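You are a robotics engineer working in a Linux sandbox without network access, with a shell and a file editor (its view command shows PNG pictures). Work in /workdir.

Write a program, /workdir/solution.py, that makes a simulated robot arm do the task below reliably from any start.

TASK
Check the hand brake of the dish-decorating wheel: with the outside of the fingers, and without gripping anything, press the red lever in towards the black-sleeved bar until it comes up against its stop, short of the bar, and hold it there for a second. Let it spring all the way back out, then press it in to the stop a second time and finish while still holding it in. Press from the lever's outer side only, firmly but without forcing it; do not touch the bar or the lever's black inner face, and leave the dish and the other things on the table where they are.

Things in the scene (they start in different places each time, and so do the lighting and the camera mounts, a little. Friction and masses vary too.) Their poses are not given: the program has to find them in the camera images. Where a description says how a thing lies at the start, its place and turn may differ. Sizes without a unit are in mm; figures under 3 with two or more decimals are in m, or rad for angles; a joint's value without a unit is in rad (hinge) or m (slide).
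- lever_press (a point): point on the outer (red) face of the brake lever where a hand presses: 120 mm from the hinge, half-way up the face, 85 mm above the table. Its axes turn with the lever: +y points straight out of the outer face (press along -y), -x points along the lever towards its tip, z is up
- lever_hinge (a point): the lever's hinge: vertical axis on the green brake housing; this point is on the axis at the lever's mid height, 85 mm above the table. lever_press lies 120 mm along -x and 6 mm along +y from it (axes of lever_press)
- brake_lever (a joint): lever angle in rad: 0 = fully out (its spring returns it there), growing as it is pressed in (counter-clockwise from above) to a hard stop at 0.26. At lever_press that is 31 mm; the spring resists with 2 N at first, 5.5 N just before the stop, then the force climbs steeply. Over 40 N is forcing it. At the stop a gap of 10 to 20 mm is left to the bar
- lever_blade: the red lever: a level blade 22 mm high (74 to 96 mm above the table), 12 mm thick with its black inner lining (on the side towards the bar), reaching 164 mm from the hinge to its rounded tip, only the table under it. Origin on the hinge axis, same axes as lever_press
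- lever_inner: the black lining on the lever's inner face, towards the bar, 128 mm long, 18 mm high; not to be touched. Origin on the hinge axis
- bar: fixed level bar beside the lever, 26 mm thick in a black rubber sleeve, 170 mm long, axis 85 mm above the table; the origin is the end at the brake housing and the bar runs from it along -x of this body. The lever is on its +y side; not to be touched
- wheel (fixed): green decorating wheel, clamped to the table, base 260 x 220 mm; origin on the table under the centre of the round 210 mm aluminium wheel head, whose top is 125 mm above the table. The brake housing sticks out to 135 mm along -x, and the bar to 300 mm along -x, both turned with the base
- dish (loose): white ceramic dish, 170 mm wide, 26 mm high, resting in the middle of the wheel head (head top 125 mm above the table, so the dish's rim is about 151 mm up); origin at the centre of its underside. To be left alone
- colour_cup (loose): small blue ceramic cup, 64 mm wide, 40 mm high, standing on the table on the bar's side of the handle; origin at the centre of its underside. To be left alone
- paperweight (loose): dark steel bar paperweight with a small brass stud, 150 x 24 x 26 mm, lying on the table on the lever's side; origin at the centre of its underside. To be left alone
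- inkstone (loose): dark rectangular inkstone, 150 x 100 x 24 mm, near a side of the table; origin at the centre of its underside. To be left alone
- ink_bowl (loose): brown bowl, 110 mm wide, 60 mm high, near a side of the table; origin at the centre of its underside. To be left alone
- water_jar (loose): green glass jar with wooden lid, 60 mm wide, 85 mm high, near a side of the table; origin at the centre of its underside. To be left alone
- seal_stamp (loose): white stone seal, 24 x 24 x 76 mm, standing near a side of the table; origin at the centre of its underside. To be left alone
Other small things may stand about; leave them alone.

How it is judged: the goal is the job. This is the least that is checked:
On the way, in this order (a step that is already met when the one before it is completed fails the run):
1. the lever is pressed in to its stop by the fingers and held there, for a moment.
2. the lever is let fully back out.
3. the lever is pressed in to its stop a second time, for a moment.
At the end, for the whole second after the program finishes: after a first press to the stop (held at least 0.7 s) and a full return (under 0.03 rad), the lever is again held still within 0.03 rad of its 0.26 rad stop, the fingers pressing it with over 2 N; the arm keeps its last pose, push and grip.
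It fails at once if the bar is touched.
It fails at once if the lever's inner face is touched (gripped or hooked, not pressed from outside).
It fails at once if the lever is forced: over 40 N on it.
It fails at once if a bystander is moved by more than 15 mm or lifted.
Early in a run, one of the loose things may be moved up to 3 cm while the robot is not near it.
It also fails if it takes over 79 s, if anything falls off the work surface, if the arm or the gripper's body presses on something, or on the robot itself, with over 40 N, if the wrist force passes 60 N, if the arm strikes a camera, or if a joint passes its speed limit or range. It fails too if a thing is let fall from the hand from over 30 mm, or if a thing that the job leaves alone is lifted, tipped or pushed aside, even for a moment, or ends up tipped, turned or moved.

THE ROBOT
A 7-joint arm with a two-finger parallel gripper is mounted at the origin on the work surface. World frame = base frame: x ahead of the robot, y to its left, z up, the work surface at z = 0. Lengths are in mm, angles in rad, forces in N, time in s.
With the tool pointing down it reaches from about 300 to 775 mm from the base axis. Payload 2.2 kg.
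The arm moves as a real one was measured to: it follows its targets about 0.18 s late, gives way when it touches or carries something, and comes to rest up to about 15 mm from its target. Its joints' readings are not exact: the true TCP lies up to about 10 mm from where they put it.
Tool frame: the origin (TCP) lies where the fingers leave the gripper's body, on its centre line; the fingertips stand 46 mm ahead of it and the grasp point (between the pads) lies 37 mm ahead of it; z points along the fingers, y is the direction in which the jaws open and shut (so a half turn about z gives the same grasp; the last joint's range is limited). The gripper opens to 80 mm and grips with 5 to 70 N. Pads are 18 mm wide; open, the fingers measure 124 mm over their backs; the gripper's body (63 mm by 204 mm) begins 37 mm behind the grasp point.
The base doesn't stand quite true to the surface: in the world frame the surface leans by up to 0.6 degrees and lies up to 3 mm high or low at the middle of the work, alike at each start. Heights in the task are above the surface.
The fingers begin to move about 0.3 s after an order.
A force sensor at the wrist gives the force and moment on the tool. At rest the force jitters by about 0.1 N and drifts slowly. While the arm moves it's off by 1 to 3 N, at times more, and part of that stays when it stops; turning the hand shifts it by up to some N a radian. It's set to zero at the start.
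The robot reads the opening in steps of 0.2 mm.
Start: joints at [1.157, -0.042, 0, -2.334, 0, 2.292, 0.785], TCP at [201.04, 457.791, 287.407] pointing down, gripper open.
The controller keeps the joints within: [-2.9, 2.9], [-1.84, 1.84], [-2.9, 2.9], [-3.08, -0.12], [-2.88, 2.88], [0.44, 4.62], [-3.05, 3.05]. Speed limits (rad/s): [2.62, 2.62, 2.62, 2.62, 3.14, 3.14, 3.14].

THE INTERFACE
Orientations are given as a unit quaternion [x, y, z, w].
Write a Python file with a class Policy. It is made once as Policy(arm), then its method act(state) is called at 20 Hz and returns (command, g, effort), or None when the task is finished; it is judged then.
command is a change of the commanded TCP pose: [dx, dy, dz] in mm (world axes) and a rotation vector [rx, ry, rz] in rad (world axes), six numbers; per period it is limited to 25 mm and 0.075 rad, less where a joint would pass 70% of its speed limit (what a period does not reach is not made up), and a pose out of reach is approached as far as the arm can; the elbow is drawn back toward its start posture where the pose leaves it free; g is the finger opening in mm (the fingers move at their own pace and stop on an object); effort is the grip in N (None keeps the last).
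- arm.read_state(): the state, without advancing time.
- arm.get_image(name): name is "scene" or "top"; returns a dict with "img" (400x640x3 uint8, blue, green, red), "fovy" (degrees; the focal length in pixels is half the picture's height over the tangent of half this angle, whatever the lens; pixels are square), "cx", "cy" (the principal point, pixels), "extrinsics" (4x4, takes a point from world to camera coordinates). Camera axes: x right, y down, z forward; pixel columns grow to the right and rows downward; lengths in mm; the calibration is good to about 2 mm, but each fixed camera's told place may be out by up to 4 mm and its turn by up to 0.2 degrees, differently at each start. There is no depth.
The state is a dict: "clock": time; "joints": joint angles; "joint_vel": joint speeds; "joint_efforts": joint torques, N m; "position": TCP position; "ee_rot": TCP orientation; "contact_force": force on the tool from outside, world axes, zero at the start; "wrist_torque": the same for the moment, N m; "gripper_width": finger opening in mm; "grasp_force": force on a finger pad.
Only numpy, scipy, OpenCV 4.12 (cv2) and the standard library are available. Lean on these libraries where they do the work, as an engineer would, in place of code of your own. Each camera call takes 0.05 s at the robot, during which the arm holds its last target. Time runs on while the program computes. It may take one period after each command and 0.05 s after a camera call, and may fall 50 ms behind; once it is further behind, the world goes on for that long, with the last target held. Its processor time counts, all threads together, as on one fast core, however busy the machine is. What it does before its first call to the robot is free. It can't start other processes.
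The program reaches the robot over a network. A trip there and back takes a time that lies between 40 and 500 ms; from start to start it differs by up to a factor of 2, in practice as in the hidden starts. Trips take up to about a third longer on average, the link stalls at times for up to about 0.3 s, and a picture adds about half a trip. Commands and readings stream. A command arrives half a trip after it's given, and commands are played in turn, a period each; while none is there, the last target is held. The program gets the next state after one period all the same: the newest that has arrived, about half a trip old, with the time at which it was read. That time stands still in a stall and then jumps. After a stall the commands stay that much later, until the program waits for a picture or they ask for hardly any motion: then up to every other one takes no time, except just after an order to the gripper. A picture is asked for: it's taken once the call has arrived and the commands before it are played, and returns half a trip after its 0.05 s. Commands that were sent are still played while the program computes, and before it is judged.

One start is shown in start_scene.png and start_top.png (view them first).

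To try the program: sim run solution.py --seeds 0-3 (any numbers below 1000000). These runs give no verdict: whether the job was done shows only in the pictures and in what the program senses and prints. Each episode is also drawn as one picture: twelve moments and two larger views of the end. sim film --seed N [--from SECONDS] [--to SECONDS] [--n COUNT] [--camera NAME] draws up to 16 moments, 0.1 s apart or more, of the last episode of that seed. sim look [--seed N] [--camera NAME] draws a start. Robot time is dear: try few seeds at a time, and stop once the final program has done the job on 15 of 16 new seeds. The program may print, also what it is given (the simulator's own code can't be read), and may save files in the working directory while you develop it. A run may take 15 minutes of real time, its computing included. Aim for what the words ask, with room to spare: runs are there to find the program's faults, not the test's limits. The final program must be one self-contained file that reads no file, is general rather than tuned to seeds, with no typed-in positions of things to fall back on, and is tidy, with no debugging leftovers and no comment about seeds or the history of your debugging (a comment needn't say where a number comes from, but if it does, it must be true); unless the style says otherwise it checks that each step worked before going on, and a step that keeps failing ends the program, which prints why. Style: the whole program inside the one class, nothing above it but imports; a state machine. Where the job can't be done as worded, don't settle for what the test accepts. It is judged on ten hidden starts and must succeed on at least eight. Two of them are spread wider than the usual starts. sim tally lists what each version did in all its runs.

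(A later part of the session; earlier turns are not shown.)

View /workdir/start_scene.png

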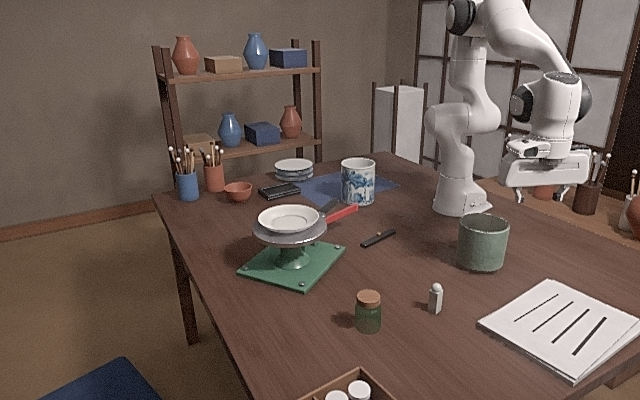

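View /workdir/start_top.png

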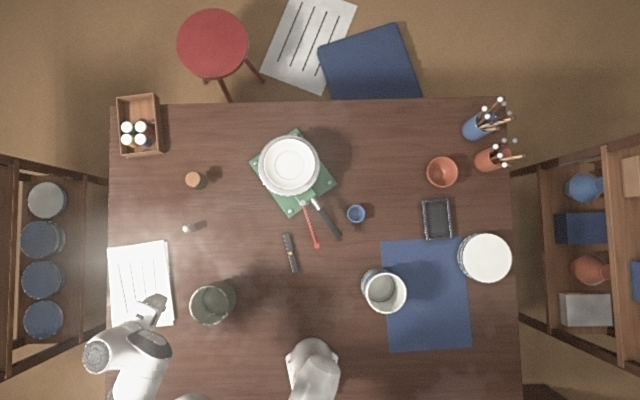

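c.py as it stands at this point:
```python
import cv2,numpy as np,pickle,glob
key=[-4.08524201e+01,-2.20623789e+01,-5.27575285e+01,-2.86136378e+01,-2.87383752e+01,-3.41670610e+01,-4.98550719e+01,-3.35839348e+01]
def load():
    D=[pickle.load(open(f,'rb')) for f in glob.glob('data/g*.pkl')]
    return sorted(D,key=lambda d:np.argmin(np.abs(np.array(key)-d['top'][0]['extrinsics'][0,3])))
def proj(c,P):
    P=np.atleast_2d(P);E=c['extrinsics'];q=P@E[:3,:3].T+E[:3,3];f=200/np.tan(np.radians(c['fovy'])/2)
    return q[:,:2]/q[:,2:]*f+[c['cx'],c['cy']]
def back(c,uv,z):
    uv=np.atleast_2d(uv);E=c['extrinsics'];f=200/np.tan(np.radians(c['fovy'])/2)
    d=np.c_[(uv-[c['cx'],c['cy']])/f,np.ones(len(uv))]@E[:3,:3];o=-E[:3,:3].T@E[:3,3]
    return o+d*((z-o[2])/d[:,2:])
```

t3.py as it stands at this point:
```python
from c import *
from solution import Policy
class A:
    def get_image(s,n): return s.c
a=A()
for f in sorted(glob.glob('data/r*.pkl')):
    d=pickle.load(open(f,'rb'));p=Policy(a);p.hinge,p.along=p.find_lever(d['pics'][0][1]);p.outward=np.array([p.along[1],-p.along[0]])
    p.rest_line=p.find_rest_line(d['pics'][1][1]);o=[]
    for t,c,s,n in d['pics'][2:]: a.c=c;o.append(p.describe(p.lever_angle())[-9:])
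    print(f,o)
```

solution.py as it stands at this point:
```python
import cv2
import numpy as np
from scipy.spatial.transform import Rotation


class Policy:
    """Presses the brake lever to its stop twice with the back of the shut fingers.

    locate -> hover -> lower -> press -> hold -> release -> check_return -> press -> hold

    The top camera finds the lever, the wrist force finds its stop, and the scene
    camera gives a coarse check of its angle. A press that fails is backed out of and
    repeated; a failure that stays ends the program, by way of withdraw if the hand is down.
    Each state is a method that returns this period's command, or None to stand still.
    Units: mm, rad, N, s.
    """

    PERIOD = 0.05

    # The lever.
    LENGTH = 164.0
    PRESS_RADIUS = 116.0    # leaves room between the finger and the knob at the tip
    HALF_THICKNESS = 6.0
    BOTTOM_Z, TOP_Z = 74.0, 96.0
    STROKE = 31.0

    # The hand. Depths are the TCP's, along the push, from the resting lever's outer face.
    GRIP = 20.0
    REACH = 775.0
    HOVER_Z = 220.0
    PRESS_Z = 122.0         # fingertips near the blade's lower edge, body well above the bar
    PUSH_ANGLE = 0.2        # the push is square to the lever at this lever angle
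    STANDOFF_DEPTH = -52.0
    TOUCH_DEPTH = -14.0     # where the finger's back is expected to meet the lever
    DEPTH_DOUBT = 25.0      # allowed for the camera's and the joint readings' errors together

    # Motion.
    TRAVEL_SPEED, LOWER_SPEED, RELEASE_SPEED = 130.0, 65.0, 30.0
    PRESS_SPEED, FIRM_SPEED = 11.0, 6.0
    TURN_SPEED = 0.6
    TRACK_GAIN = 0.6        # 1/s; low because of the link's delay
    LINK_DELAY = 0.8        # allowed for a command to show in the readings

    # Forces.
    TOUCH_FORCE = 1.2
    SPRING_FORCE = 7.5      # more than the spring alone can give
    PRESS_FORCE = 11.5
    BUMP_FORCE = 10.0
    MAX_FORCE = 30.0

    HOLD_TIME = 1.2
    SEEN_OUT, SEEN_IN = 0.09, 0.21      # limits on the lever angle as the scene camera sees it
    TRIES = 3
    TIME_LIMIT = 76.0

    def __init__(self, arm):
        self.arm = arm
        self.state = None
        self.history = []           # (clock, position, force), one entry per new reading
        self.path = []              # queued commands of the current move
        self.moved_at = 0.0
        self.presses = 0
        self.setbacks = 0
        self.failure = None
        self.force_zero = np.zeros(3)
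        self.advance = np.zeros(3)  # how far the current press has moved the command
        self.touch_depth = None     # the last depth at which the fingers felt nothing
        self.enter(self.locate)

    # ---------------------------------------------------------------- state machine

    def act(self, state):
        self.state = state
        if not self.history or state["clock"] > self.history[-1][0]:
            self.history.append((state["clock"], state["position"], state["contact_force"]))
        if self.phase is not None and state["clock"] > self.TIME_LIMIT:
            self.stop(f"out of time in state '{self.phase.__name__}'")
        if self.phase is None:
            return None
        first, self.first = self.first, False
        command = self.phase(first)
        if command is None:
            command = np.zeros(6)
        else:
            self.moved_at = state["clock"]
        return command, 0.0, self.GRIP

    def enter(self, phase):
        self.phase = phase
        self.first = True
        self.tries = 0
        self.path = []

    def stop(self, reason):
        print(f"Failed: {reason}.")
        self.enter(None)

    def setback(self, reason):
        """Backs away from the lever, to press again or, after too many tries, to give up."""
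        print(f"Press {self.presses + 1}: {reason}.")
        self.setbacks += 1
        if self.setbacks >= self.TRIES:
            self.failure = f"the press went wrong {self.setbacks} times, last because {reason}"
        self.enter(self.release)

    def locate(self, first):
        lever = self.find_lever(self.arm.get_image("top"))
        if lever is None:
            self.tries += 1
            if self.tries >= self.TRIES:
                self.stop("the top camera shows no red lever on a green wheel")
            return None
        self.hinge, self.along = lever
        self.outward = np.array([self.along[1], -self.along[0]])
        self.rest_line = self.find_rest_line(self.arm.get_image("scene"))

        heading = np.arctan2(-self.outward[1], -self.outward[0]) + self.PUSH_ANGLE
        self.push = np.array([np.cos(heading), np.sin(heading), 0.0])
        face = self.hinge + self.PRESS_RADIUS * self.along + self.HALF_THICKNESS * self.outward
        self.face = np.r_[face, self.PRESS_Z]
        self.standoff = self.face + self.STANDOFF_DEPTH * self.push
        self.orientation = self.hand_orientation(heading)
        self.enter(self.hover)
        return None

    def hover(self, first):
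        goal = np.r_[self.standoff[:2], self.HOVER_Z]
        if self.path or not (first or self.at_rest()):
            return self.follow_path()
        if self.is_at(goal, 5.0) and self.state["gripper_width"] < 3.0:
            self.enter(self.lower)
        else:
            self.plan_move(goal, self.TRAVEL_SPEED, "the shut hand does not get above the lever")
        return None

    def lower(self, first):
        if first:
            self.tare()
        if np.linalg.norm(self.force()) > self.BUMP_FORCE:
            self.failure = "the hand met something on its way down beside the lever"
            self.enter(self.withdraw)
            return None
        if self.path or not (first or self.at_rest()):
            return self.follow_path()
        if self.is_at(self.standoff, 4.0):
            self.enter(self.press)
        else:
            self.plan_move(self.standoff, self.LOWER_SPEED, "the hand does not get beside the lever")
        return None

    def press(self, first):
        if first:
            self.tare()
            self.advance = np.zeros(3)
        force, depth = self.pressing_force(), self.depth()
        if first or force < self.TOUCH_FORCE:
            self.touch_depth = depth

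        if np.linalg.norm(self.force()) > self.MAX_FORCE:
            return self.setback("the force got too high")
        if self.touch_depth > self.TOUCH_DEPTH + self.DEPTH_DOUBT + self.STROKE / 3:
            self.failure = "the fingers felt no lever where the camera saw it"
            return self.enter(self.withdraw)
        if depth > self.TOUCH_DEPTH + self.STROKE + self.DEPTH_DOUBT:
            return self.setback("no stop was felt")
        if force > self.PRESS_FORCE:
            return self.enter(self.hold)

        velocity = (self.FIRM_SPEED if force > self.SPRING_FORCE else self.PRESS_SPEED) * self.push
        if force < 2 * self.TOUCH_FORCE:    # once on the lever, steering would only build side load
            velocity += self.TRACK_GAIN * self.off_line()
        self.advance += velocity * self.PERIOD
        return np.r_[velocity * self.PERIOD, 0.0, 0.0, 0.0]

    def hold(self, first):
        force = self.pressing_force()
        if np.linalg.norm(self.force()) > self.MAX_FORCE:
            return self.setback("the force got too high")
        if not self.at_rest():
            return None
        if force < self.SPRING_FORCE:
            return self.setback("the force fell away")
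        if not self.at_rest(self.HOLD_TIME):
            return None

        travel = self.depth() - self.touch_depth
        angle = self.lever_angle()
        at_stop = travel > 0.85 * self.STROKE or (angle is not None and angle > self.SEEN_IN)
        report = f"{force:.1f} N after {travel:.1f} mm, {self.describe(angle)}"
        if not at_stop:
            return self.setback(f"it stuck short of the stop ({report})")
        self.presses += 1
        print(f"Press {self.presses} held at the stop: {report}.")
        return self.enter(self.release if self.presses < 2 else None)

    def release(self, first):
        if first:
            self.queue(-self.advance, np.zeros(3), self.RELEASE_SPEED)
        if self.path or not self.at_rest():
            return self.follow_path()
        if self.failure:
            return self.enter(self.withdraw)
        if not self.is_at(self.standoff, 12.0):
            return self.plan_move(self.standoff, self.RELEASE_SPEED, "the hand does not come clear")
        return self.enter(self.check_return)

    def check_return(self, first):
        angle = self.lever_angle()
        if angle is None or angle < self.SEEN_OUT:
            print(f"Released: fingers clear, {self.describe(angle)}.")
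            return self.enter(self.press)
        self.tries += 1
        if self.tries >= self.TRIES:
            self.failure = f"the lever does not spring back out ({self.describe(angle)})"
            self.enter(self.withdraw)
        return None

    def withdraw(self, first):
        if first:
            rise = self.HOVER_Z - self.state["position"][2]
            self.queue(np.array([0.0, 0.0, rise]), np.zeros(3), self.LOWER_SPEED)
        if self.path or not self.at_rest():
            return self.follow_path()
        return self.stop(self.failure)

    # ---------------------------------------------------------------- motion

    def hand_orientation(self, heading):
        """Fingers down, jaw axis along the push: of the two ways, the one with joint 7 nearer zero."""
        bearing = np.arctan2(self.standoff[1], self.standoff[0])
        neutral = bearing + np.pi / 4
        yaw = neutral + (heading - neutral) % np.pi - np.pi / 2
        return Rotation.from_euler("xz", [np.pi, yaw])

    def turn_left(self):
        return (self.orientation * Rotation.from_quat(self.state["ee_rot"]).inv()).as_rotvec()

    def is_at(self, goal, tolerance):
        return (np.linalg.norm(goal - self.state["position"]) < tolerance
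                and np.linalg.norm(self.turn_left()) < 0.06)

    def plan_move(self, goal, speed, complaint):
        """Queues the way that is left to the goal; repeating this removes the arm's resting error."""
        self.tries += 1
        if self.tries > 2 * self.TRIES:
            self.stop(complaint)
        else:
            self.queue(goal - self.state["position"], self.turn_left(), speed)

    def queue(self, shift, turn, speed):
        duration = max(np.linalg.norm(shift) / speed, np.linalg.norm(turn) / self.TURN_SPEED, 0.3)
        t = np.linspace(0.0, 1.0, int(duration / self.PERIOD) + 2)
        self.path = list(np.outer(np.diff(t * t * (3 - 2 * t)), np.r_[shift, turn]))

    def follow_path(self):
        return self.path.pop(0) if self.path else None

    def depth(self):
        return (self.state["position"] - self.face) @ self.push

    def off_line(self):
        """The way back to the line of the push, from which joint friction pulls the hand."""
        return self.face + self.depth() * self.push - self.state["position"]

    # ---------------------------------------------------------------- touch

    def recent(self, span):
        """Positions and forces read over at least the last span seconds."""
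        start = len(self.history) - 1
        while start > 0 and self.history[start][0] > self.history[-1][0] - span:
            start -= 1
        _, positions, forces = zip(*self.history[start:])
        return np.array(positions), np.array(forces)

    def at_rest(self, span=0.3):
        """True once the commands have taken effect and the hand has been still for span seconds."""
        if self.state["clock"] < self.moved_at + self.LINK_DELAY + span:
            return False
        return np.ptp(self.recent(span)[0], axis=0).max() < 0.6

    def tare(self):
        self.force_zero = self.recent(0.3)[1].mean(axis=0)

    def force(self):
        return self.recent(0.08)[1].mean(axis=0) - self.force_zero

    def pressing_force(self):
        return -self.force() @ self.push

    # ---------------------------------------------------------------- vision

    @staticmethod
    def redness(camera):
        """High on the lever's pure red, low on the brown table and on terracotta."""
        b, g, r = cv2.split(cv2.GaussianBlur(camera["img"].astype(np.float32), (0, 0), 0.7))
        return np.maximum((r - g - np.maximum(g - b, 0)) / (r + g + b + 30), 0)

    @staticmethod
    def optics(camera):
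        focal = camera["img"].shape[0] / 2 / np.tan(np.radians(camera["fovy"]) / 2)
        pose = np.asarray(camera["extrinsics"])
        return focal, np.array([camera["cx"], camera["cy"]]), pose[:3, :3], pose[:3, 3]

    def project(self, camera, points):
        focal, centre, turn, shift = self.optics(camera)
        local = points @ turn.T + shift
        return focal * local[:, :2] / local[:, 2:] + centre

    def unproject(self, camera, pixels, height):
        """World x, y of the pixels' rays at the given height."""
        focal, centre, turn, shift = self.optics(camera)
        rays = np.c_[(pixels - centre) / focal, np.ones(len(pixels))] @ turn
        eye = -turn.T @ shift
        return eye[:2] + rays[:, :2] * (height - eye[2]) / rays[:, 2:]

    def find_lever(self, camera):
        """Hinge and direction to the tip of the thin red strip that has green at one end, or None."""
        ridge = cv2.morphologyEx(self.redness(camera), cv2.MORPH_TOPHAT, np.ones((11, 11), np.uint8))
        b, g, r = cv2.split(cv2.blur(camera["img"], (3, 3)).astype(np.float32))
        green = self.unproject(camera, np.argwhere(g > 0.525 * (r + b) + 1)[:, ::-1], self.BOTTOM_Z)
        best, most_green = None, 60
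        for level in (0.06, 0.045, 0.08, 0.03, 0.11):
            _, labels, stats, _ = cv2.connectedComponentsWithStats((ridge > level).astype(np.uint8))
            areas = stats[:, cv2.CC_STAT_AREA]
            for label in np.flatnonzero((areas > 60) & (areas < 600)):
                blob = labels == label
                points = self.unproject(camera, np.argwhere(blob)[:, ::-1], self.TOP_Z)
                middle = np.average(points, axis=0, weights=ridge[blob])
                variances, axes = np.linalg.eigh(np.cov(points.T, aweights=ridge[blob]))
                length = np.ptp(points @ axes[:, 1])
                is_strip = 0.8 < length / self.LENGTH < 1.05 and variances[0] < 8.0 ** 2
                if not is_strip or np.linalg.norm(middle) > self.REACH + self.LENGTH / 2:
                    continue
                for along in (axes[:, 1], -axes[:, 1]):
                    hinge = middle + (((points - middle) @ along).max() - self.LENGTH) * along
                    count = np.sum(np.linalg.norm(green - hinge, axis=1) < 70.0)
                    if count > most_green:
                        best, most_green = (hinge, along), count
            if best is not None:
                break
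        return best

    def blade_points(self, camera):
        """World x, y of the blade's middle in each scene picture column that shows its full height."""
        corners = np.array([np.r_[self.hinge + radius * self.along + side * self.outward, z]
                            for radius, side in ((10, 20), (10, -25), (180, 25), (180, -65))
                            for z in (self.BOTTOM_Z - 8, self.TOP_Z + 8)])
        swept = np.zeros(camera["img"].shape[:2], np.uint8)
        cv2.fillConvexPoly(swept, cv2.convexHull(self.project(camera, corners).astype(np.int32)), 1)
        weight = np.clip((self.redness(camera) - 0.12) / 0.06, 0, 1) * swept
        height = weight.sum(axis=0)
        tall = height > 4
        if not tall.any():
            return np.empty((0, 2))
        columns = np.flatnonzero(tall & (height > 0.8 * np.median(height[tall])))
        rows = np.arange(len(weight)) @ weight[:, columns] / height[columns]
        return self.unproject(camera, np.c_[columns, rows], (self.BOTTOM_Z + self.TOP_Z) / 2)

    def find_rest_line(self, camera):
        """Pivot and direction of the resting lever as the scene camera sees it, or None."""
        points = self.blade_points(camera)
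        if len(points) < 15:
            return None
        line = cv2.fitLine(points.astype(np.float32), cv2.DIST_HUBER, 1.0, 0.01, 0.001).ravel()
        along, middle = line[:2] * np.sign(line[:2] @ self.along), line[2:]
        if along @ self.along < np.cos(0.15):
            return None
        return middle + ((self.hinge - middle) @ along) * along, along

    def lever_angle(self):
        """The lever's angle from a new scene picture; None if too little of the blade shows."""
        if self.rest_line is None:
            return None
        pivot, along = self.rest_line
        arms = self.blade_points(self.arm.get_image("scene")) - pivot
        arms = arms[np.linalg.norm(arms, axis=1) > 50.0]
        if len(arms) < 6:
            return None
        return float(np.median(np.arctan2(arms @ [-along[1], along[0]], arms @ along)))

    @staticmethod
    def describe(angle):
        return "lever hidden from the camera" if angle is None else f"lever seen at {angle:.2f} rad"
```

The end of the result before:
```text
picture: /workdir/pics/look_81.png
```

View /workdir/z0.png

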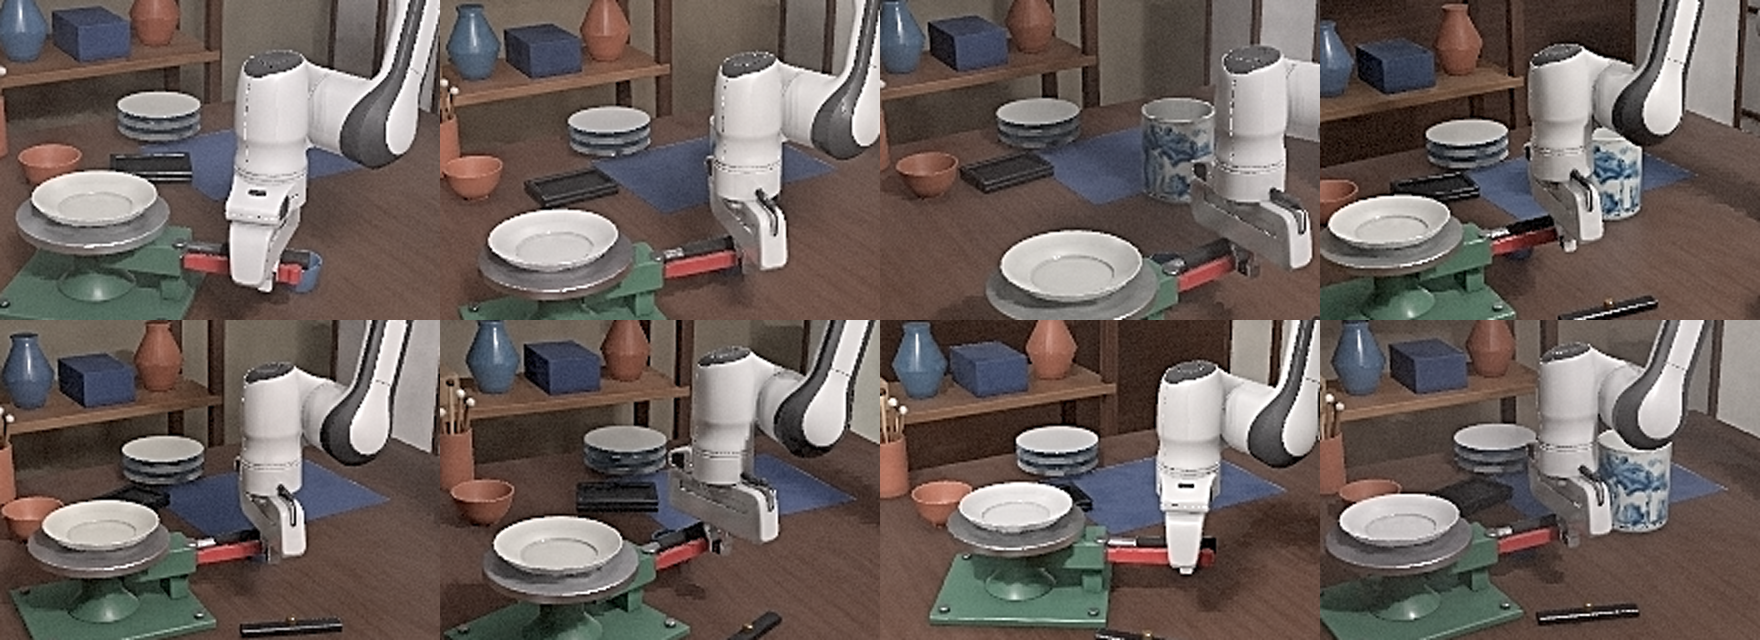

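```bash
cd /workdir; cat solution.py tail.py > dev.py; sim run dev.py --seeds 5003 | tee o.txt; python3 a2.py $(grep ' id ' o.txt | awk '{print $2}') >/dev/null
cat > t5.py <<'E'
from c import *
from solution import Policy
import sys
d=pickle.load(open(f'data/r{sys.argv[1]}.pkl','rb'));p=Policy(None);r=[]
for t,c,s,n in d['pics'][1:]:
    x,y=proj(c,np.r_[d['face'][:2],85])[0].astype(int);x0,y0=x-45,y-35
    r.append(cv2.resize(np.clip(p.redness(c)[y0:y0+56,x0:x0+76]*600,0,255).astype(np.uint8),None,fx=6,fy=6,interpolation=0))
cv2.imwrite('z1.png',np.vstack([cv2.imread('z0.png'),cv2.cvtColor(np.hstack(r),8)]))
E
python3 t5.py $(grep ' id ' o.txt | awk '{print $2}')
```

View /workdir/z1.png

```text
seed 5003: ran (41.83 s)
  peaks (forces smoothed over 0.04 s; joint_speed as a share of its limit): {'wrist_N': 13.98, 'joint_speed': 0.12}
  printed:
    Press 1 held at the stop: 13.8 N after 35.5 mm, lever seen at 0.39 rad.
    Released: fingers clear, lever seen at 0.01 rad.
    Press 2 held at the stop: 13.4 N after 32.9 mm, lever seen at 0.39 rad.
    id -15.19
seed 5003 drawn, picture: /workdir/pics/film_28_5003.png
1 run
```

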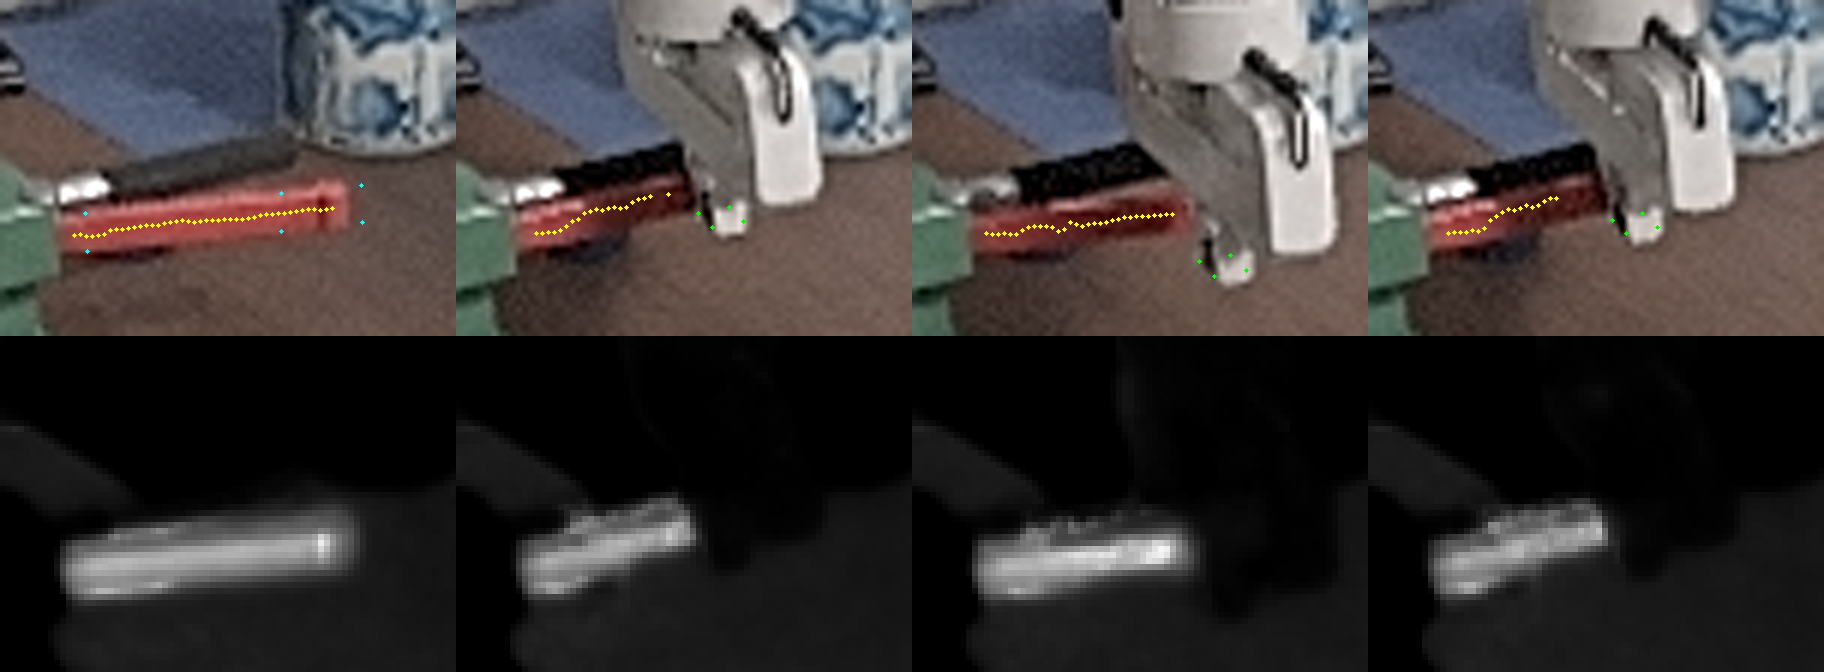

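```bash
cd /workdir; cat > t6.py <<'E'
from c import *
from solution import Policy
class A:
    def get_image(s,n): return s.c
a=A()
def mk(frac,K):
  class V(Policy):
    def blade_points(self, camera):
        corners = np.array([np.r_[self.hinge + radius * self.along + side * self.outward, z]
                            for radius, side in ((10, 20), (10, -25), (180, 25), (180, -65))
                            for z in (self.BOTTOM_Z - 8, self.TOP_Z + 8)])
        swept = np.zeros(camera["img"].shape[:2], np.uint8)
        cv2.fillConvexPoly(swept, cv2.convexHull(self.project(camera, corners).astype(np.int32)), 1)
        b, g, r = cv2.split(cv2.GaussianBlur(camera["img"].astype(np.float32), (0, 0), 0.7))
        red=(r-g-np.maximum(g-b,0))/(1+(r+g+b)/K)*swept
        height=((self.redness(camera)>.15)*swept).sum(0)
        tall=height>4
        columns = np.flatnonzero(tall & (height > 0.75 * np.median(height[tall])))
        w=np.maximum(red[:,columns]-frac*red[:,columns].max(0),0)
        rows=np.arange(len(w))@w/w.sum(0)
        return self.unproject(camera, np.c_[columns, rows], 85)
  return V
DD=[pickle.load(open(f,'rb')) for f in sorted(glob.glob('data/[er]*.pkl'))]
for name,C in [('cur',Policy)]+[((f,K),mk(f,K)) for f in(.35,.5,.65) for K in(1e5,300,120)]:
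    I=[];O=[]
    for d in DD:
        p=C(a);p.hinge,p.along=p.find_lever(d['pics'][0][1]);p.outward=np.array([p.along[1],-p.along[0]])
        p.rest_line=p.find_rest_line(d['pics'][1][1])
        for t,c,s,n in d['pics'][2:]:
            if n=='scene': a.c=c;(I if t=='hold' else O).append(p.lever_angle())
    I=np.array(I,float);O=np.array(O,float)
    print(name,'in %.3f..%.3f sd %.3f  out %.3f..%.3f sd %.3f'%(np.nanmin(I),np.nanmax(I),np.nanstd(I),np.nanmin(O),np.nanmax(O),np.nanstd(O)),np.isnan(I).sum(),np.isnan(O).sum(),len(I),len(O))
E
python3 t6.py
```

```text
cur in 0.184..0.394 sd 0.051  out -0.052..0.025 sd 0.019 0 0 18 12
(0.35, 100000.0) in 0.201..0.323 sd 0.037  out -0.050..0.022 sd 0.015 0 0 18 12
(0.35, 300) in 0.206..0.332 sd 0.038  out -0.011..0.019 sd 0.008 0 0 18 12
(0.35, 120) in 0.207..0.342 sd 0.040  out -0.009..0.022 sd 0.010 0 0 18 12
(0.5, 100000.0) in 0.202..0.324 sd 0.038  out -0.028..0.026 sd 0.012 0 0 18 12
(0.5, 300) in 0.212..0.322 sd 0.036  out -0.008..0.025 sd 0.009 0 0 18 12
(0.5, 120) in 0.212..0.346 sd 0.038  out -0.007..0.032 sd 0.011 0 0 18 12
(0.65, 100000.0) in 0.202..0.332 sd 0.039  out -0.024..0.029 sd 0.012 0 0 18 12
(0.65, 300) in 0.212..0.319 sd 0.036  out -0.008..0.030 sd 0.010 0 0 18 12
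(0.65, 120) in 0.209..0.332 sd 0.037  out -0.007..0.033 sd 0.011 0 0 18 12
```

```bash
cd /workdir; python3 - <<'E'
s=open('solution.py').read()
def rep(a,b):
    global s
    assert s.count(a)==1,a
    s=s.replace(a,b)
rep('''    def redness(camera):
        """High on the lever's pure red, low on the brown table and on terracotta."""''','''    def redness(camera, damping=30.0):
        """High on the lever's pure red, low on brown and terracotta; damping quietens dark pixels."""''')
rep("(r + g + b + 30)","(r + g + b + damping)")
rep('''        weight = np.clip((self.redness(camera) - 0.12) / 0.06, 0, 1) * swept
        height = weight.sum(axis=0)
''','''        height = ((self.redness(camera) > 0.15) * swept).sum(axis=0)
''')
rep('''height > 0.8 * np.median(height[tall])))
        rows = np.arange(len(weight)) @ weight[:, columns] / height[columns]
''','''height > 0.75 * np.median(height[tall])))
        # Strong damping, or the red that bleeds onto the black bar would count as blade.
        red = (self.redness(camera, damping=300.0) * swept)[:, columns]
        weight = np.maximum(red - red.max(axis=0) / 2, 0)
        rows = np.arange(len(weight)) @ weight / weight.sum(axis=0)
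''')
rep("SEEN_OUT, SEEN_IN = 0.09, 0.21 ","SEEN_OUT, SEEN_IN = 0.04, 0.20 ")
rep('''        at_stop = travel > 0.85 * self.STROKE or (angle is not None and angle > self.SEEN_IN)
''','''        felt_full_stroke = travel > 0.88 * self.STROKE
        seen_full_stroke = self.seen_out and angle is not None and angle > self.SEEN_IN
''')
rep('''        if not at_stop:
            return self.setback(f"it stuck short of the stop ({report})")''','''        if not (felt_full_stroke or seen_full_stroke):
            return self.setback(f"the lever did not make its full stroke ({report})")''')
rep('''        angle = self.lever_angle()
        if angle is None or angle < self.SEEN_OUT:
''','''        """If the picture leaves a doubt, the next press must prove the return by its felt stroke."""
        angle = self.lever_angle()
        if angle is None or angle < self.SEEN_IN:
            self.seen_out = angle is not None and angle < self.SEEN_OUT
''')
rep('''        self.enter(self.locate)
''','''        self.seen_out = True        # whether the current press began with the lever known to be out
        self.enter(self.locate)
''')
open('solution.py','w').write(s)
E
python3 t3.py; sim run solution.py --seeds 6000-6007
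```

```text
data/r-15.19.pkl [' 0.32 rad', ' 0.02 rad', ' 0.32 rad']
data/r-28.74.pkl [' 0.27 rad', '-0.00 rad', ' 0.27 rad']
data/r-28.88.pkl [' 0.25 rad', '-0.00 rad', ' 0.25 rad']
data/r-29.85.pkl [' 0.27 rad', '-0.01 rad', ' 0.27 rad']
data/r-33.58.pkl [' 0.21 rad', ' 0.00 rad', ' 0.21 rad']
data/r-43.65.pkl [' 0.25 rad', '-0.00 rad', ' 0.25 rad']
data/r-47.73.pkl [' 0.32 rad', ' 0.00 rad', ' 0.31 rad']
data/r-52.76.pkl [' 0.22 rad', '-0.00 rad', ' 0.22 rad']
seed 6000: ran (41.92 s)
  peaks (forces smoothed over 0.04 s; joint_speed as a share of its limit): {'wrist_N': 14.75, 'joint_speed': 0.38}
  printed:
    Press 1 held at the stop: 14.0 N after 33.7 mm, lever seen at 0.25 rad.
    Released: fingers clear, lever seen at 0.01 rad.
    Press 2 held at the stop: 14.2 N after 34.0 mm, lever seen at 0.24 rad.
seed 6001: ran (39.88 s)
  peaks (forces smoothed over 0.04 s; joint_speed as a share of its limit): {'wrist_N': 13.5, 'joint_speed': 0.14}
  printed:
    Press 1 held at the stop: 13.0 N after 34.5 mm, lever seen at 0.28 rad.
    Released: fingers clear, lever seen at -0.00 rad.
    Press 2 held at the stop: 13.1 N after 34.4 mm, lever seen at 0.28 rad.
seed 6002: ran (44.49 s)
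  peaks (forces smoothed over 0.04 s; joint_speed as a share of its limit): {'wrist_N': 14.06, 'joint_speed': 0.1}
  printed:
    Press 1 held at the stop: 13.9 N after 34.4 mm, lever seen at 0.27 rad.
    Released: fingers clear, lever seen at 0.02 rad.
    Press 2 held at the stop: 13.8 N after 33.5 mm, lever seen at 0.28 rad.
seed 6003: ran (42.76 s)
  peaks (forces smoothed over 0.04 s; joint_speed as a share of its limit): {'wrist_N': 13.99, 'joint_speed': 0.11}
  printed:
    Press 1 held at the stop: 13.4 N after 34.0 mm, lever hidden from the camera.
    Released: fingers clear, lever hidden from the camera.
    Press 2 held at the stop: 13.9 N after 34.5 mm, lever seen at 0.25 rad.
seed 6004: ran (41.78 s)
  peaks (forces smoothed over 0.04 s; joint_speed as a share of its limit): {'wrist_N': 13.27, 'joint_speed': 0.13}
  printed:
    Press 1 held at the stop: 13.2 N after 33.5 mm, lever seen at 0.24 rad.
    Released: fingers clear, lever seen at -0.01 rad.
    Press 2 held at the stop: 13.3 N after 33.4 mm, lever seen at 0.24 rad.
seed 6005: ran (41.36 s)
  peaks (forces smoothed over 0.04 s; joint_speed as a share of its limit): {'wrist_N': 15.64, 'joint_speed': 0.13}
  printed:
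    Press 1 held at the stop: 13.5 N after 32.4 mm, lever seen at 0.23 rad.
    Released: fingers clear, lever seen at -0.01 rad.
    Press 2 held at the stop: 13.1 N after 33.6 mm, lever seen at 0.23 rad.
seed 6006: ran (42.23 s)
  peaks (forces smoothed over 0.04 s; joint_speed as a share of its limit): {'wrist_N': 13.72, 'joint_speed': 0.13}
  printed:
    Press 1 held at the stop: 13.2 N after 33.8 mm, lever seen at 0.28 rad.
    Released: fingers clear, lever seen at 0.01 rad.
    Press 2 held at the stop: 13.4 N after 33.6 mm, lever seen at 0.28 rad.
seed 6007: ran (43.91 s)
  peaks (forces smoothed over 0.04 s; joint_speed as a share of its limit): {'wrist_N': 13.75, 'joint_speed': 0.11}
  printed:
    Press 1 held at the stop: 13.7 N after 35.7 mm, lever seen at 0.28 rad.
    Released: fingers clear, lever seen at 0.01 rad.
    Press 2 held at the stop: 13.4 N after 35.0 mm, lever hidden from the camera.
seed 6000 drawn, picture: /workdir/pics/film_36_6000.png
seed 6001 drawn, picture: /workdir/pics/film_36_6001.png
seed 6002 drawn, picture: /workdir/pics/film_36_6002.png
seed 6003 drawn, picture: /workdir/pics/film_36_6003.png
seed 6004 drawn, picture: /workdir/pics/film_36_6004.png
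seed 6005 drawn, picture: /workdir/pics/film_36_6005.png
seed 6006 drawn, picture: /workdir/pics/film_36_6006.png
seed 6007 drawn, picture: /workdir/pics/film_36_6007.png
8 run
```

```bash
cd /workdir; sim run solution.py --seeds 6008-6015; python3 -c "
import cv2,numpy as np,glob
F=[cv2.imread(glob.glob(f'pics/film_*_{s}.png')[0]) for s in range(6000,6016)]
T=[cv2.resize(f[830:1000,780:1010],None,fx=2,fy=2,interpolation=cv2.INTER_CUBIC) for f in F]
cv2.imwrite('z0.png',np.vstack([np.hstack(T[i:i+4]) for i in range(0,16,4)]))"; sim tally
```

View /workdir/z0.png

```text
seed 6008: ran (44.09 s)
  peaks (forces smoothed over 0.04 s; joint_speed as a share of its limit): {'wrist_N': 14.34, 'joint_speed': 0.12}
  printed:
    Press 1 held at the stop: 13.8 N after 33.8 mm, lever seen at 0.26 rad.
    Released: fingers clear, lever seen at 0.03 rad.
    Press 2 held at the stop: 14.0 N after 32.4 mm, lever seen at 0.26 rad.
seed 6009: ran (44.16 s)
  peaks (forces smoothed over 0.04 s; joint_speed as a share of its limit): {'wrist_N': 15.45, 'joint_speed': 0.13}
  printed:
    Press 1 held at the stop: 13.5 N after 33.6 mm, lever seen at 0.28 rad.
    Released: fingers clear, lever seen at -0.01 rad.
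    Press 2 held at the stop: 13.6 N after 33.3 mm, lever seen at 0.28 rad.
seed 6010: ran (43.57 s)
  peaks (forces smoothed over 0.04 s; joint_speed as a share of its limit): {'wrist_N': 13.94, 'joint_speed': 0.12}
  printed:
    Press 1 held at the stop: 13.6 N after 34.1 mm, lever hidden from the camera.
    Released: fingers clear, lever hidden from the camera.
    Press 2 held at the stop: 13.7 N after 34.2 mm, lever hidden from the camera.
seed 6011: ran (41.4 s)
  peaks (forces smoothed over 0.04 s; joint_speed as a share of its limit): {'wrist_N': 13.71, 'joint_speed': 0.1}
  printed:
    Press 1 held at the stop: 13.3 N after 35.2 mm, lever hidden from the camera.
    Released: fingers clear, lever seen at 0.01 rad.
    Press 2 held at the stop: 13.3 N after 35.2 mm, lever hidden from the camera.
seed 6012: ran (41.55 s)
  peaks (forces smoothed over 0.04 s; joint_speed as a share of its limit): {'wrist_N': 14.46, 'joint_speed': 0.37}
  printed:
    Press 1 held at the stop: 13.7 N after 34.2 mm, lever seen at 0.25 rad.
    Released: fingers clear, lever seen at -0.00 rad.
    Press 2 held at the stop: 14.0 N after 34.3 mm, lever seen at 0.25 rad.
seed 6013: ran (40.64 s)
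  peaks (forces smoothed over 0.04 s; joint_speed as a share of its limit): {'wrist_N': 13.58, 'joint_speed': 0.13}
  printed:
    Press 1 held at the stop: 13.3 N after 33.3 mm, lever seen at 0.24 rad.
    Released: fingers clear, lever seen at 0.01 rad.
    Press 2 held at the stop: 13.1 N after 33.2 mm, lever seen at 0.25 rad.
seed 6014: ran (42.73 s)
  peaks (forces smoothed over 0.04 s; joint_speed as a share of its limit): {'wrist_N': 14.77, 'joint_speed': 0.25}
  printed:
    Press 1 held at the stop: 14.0 N after 34.9 mm, lever seen at 0.25 rad.
    Released: fingers clear, lever seen at -0.00 rad.
    Press 2 held at the stop: 14.6 N after 35.2 mm, lever seen at 0.25 rad.
seed 6015: ran (40.98 s)
  peaks (forces smoothed over 0.04 s; joint_speed as a share of its limit): {'wrist_N': 13.62, 'joint_speed': 0.11}
  printed:
    Press 1 held at the stop: 13.2 N after 36.5 mm, lever seen at 0.29 rad.
    Released: fingers clear, lever seen at -0.01 rad.
    Press 2 held at the stop: 12.9 N after 36.2 mm, lever seen at 0.29 rad.
seed 6008 drawn, picture: /workdir/pics/film_44_6008.png
seed 6009 drawn, picture: /workdir/pics/film_44_6009.png
seed 6010 drawn, picture: /workdir/pics/film_44_6010.png
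seed 6011 drawn, picture: /workdir/pics/film_44_6011.png
seed 6012 drawn, picture: /workdir/pics/film_44_6012.png
seed 6013 drawn, picture: /workdir/pics/film_44_6013.png
seed 6014 drawn, picture: /workdir/pics/film_44_6014.png
seed 6015 drawn, picture: /workdir/pics/film_44_6015.png
8 run
version 1, grab.py: 8 runs, on seeds 0-7; peak wrist force 0 N, highest fall 0 mm, largest shift of a thing to be left alone 0 mm
version 2, exp1.py: 2 runs, on seeds 0-1; peak wrist force 14 N, highest fall 0 mm, largest shift of a thing to be left alone 0 mm
version 3, dev.py: 4 runs, on seeds 2,4,7,103; peak wrist force 17 N, highest fall 0 mm, largest shift of a thing to be left alone 0 mm
version 4, dev.py: 3 runs, on seeds 100,222,236; peak wrist force 18 N, highest fall 0 mm, largest shift of a thing to be left alone 0 mm
version 5, dev.py: 2 runs, on seeds 7,222; peak wrist force 17 N, highest fall 0 mm, largest shift of a thing to be left alone 0 mm
version 6, solution.py: 8 runs, on seeds 5000-5007; peak wrist force 15 N, highest fall 0 mm, largest shift of a thing to be left alone 0 mm
version 7, dev.py: 1 runs, on seeds 5003; peak wrist force 14 N, highest fall 0 mm, largest shift of a thing to be left alone 0 mm
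version 8, solution.py as it stands: 16 runs, on seeds 6000-6015; peak wrist force 16 N, highest fall 0 mm, largest shift of a thing to be left alone 0 mm
```

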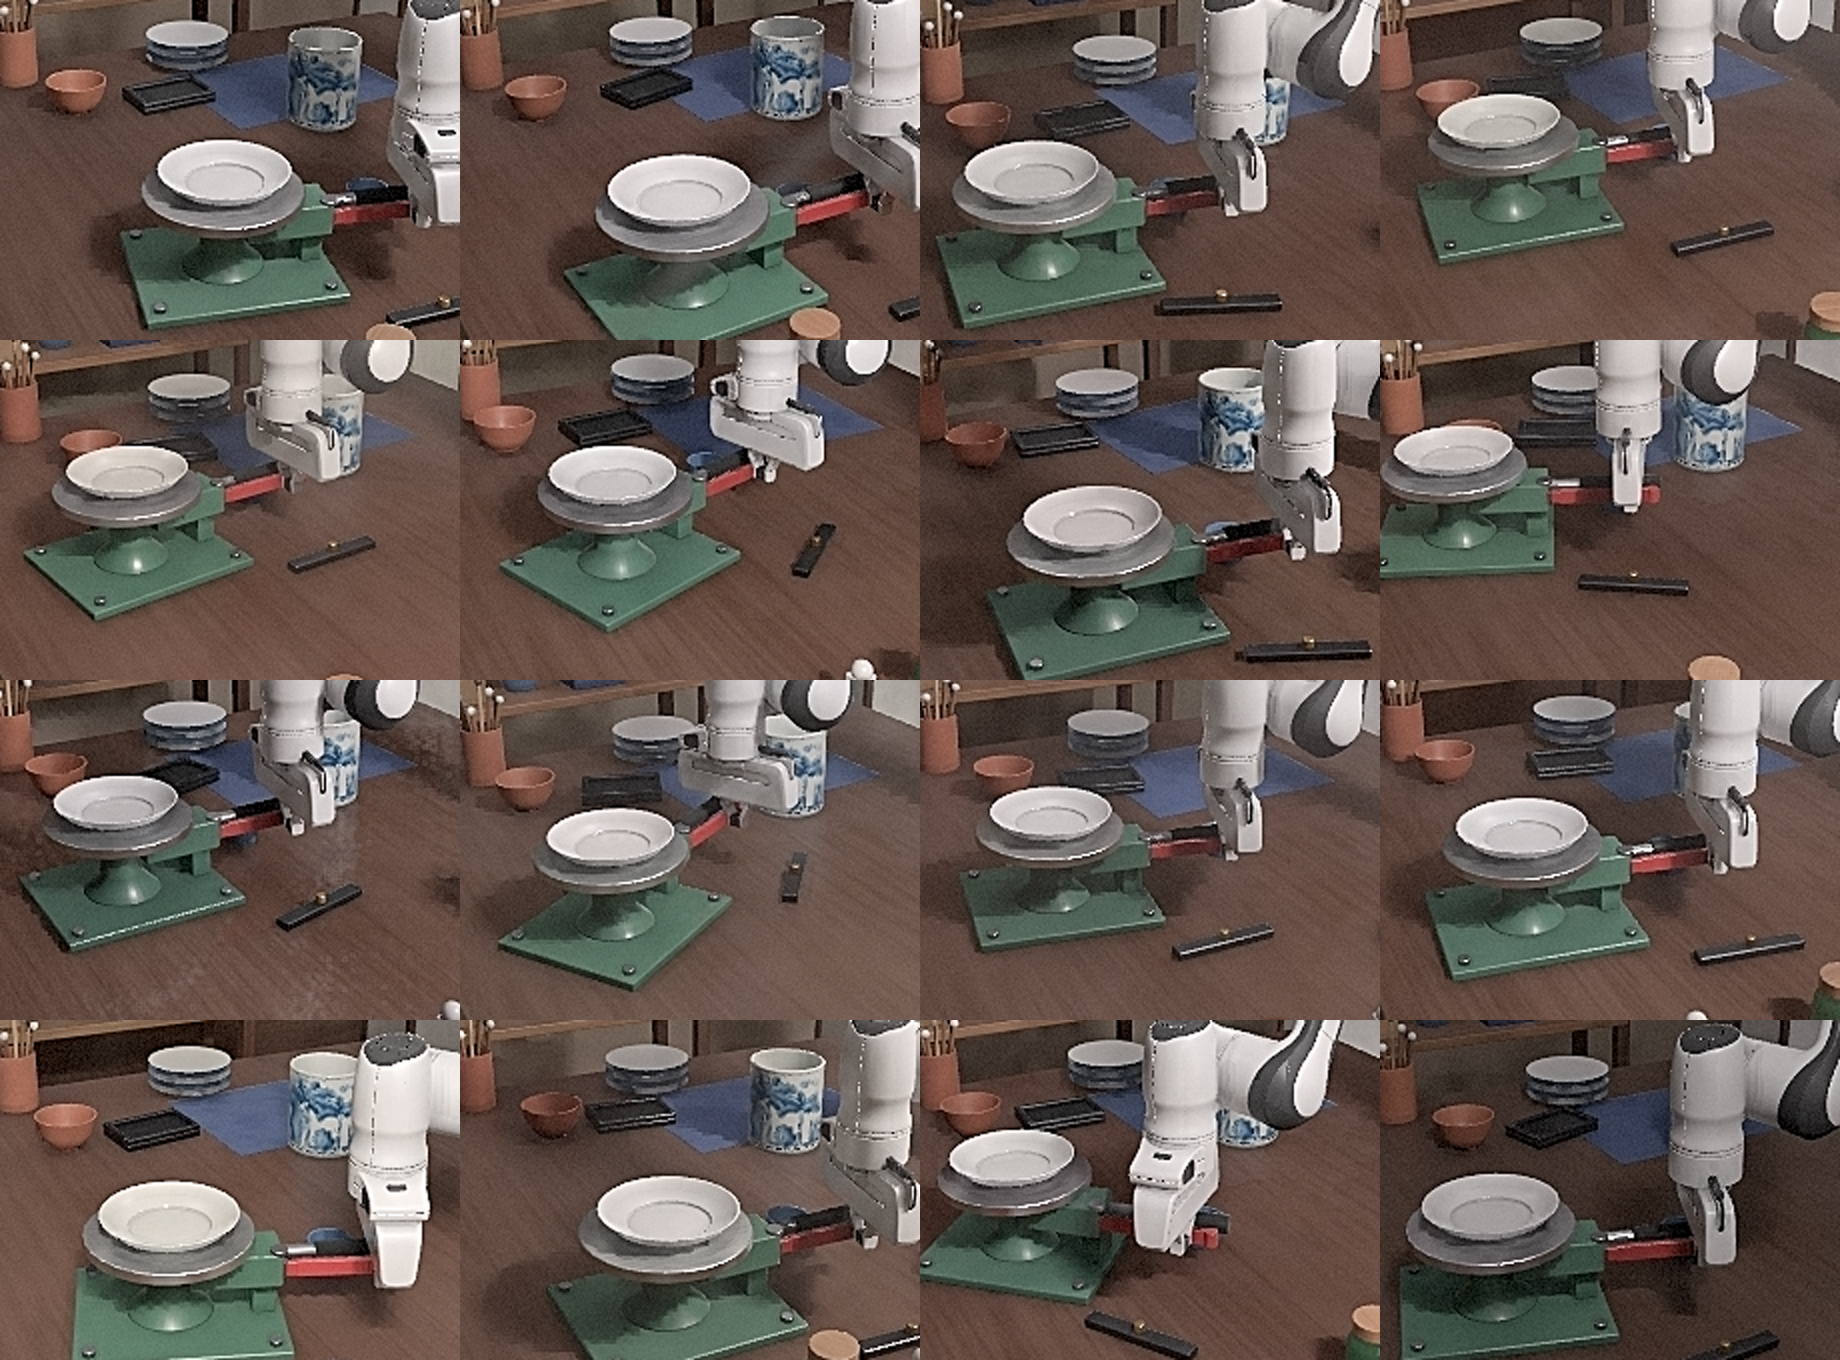

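```bash
cd /workdir; rm -rf a[123].py t[1-6].py c.py m.py p1.py z.py grab.py exp1.py dev.py tail.py o.txt z[01].png m[st].png data __pycache__; ls; grep -nE "open\(|pickle|seed" solution.py; sim tally | tail -1
```

```text
pics
solution.py
start_scene.png
start_top.png
version 8, solution.py as it stands: 16 runs, on seeds 6000-6015; peak wrist force 16 N, highest fall 0 mm, largest shift of a thing to be left alone 0 mm
```

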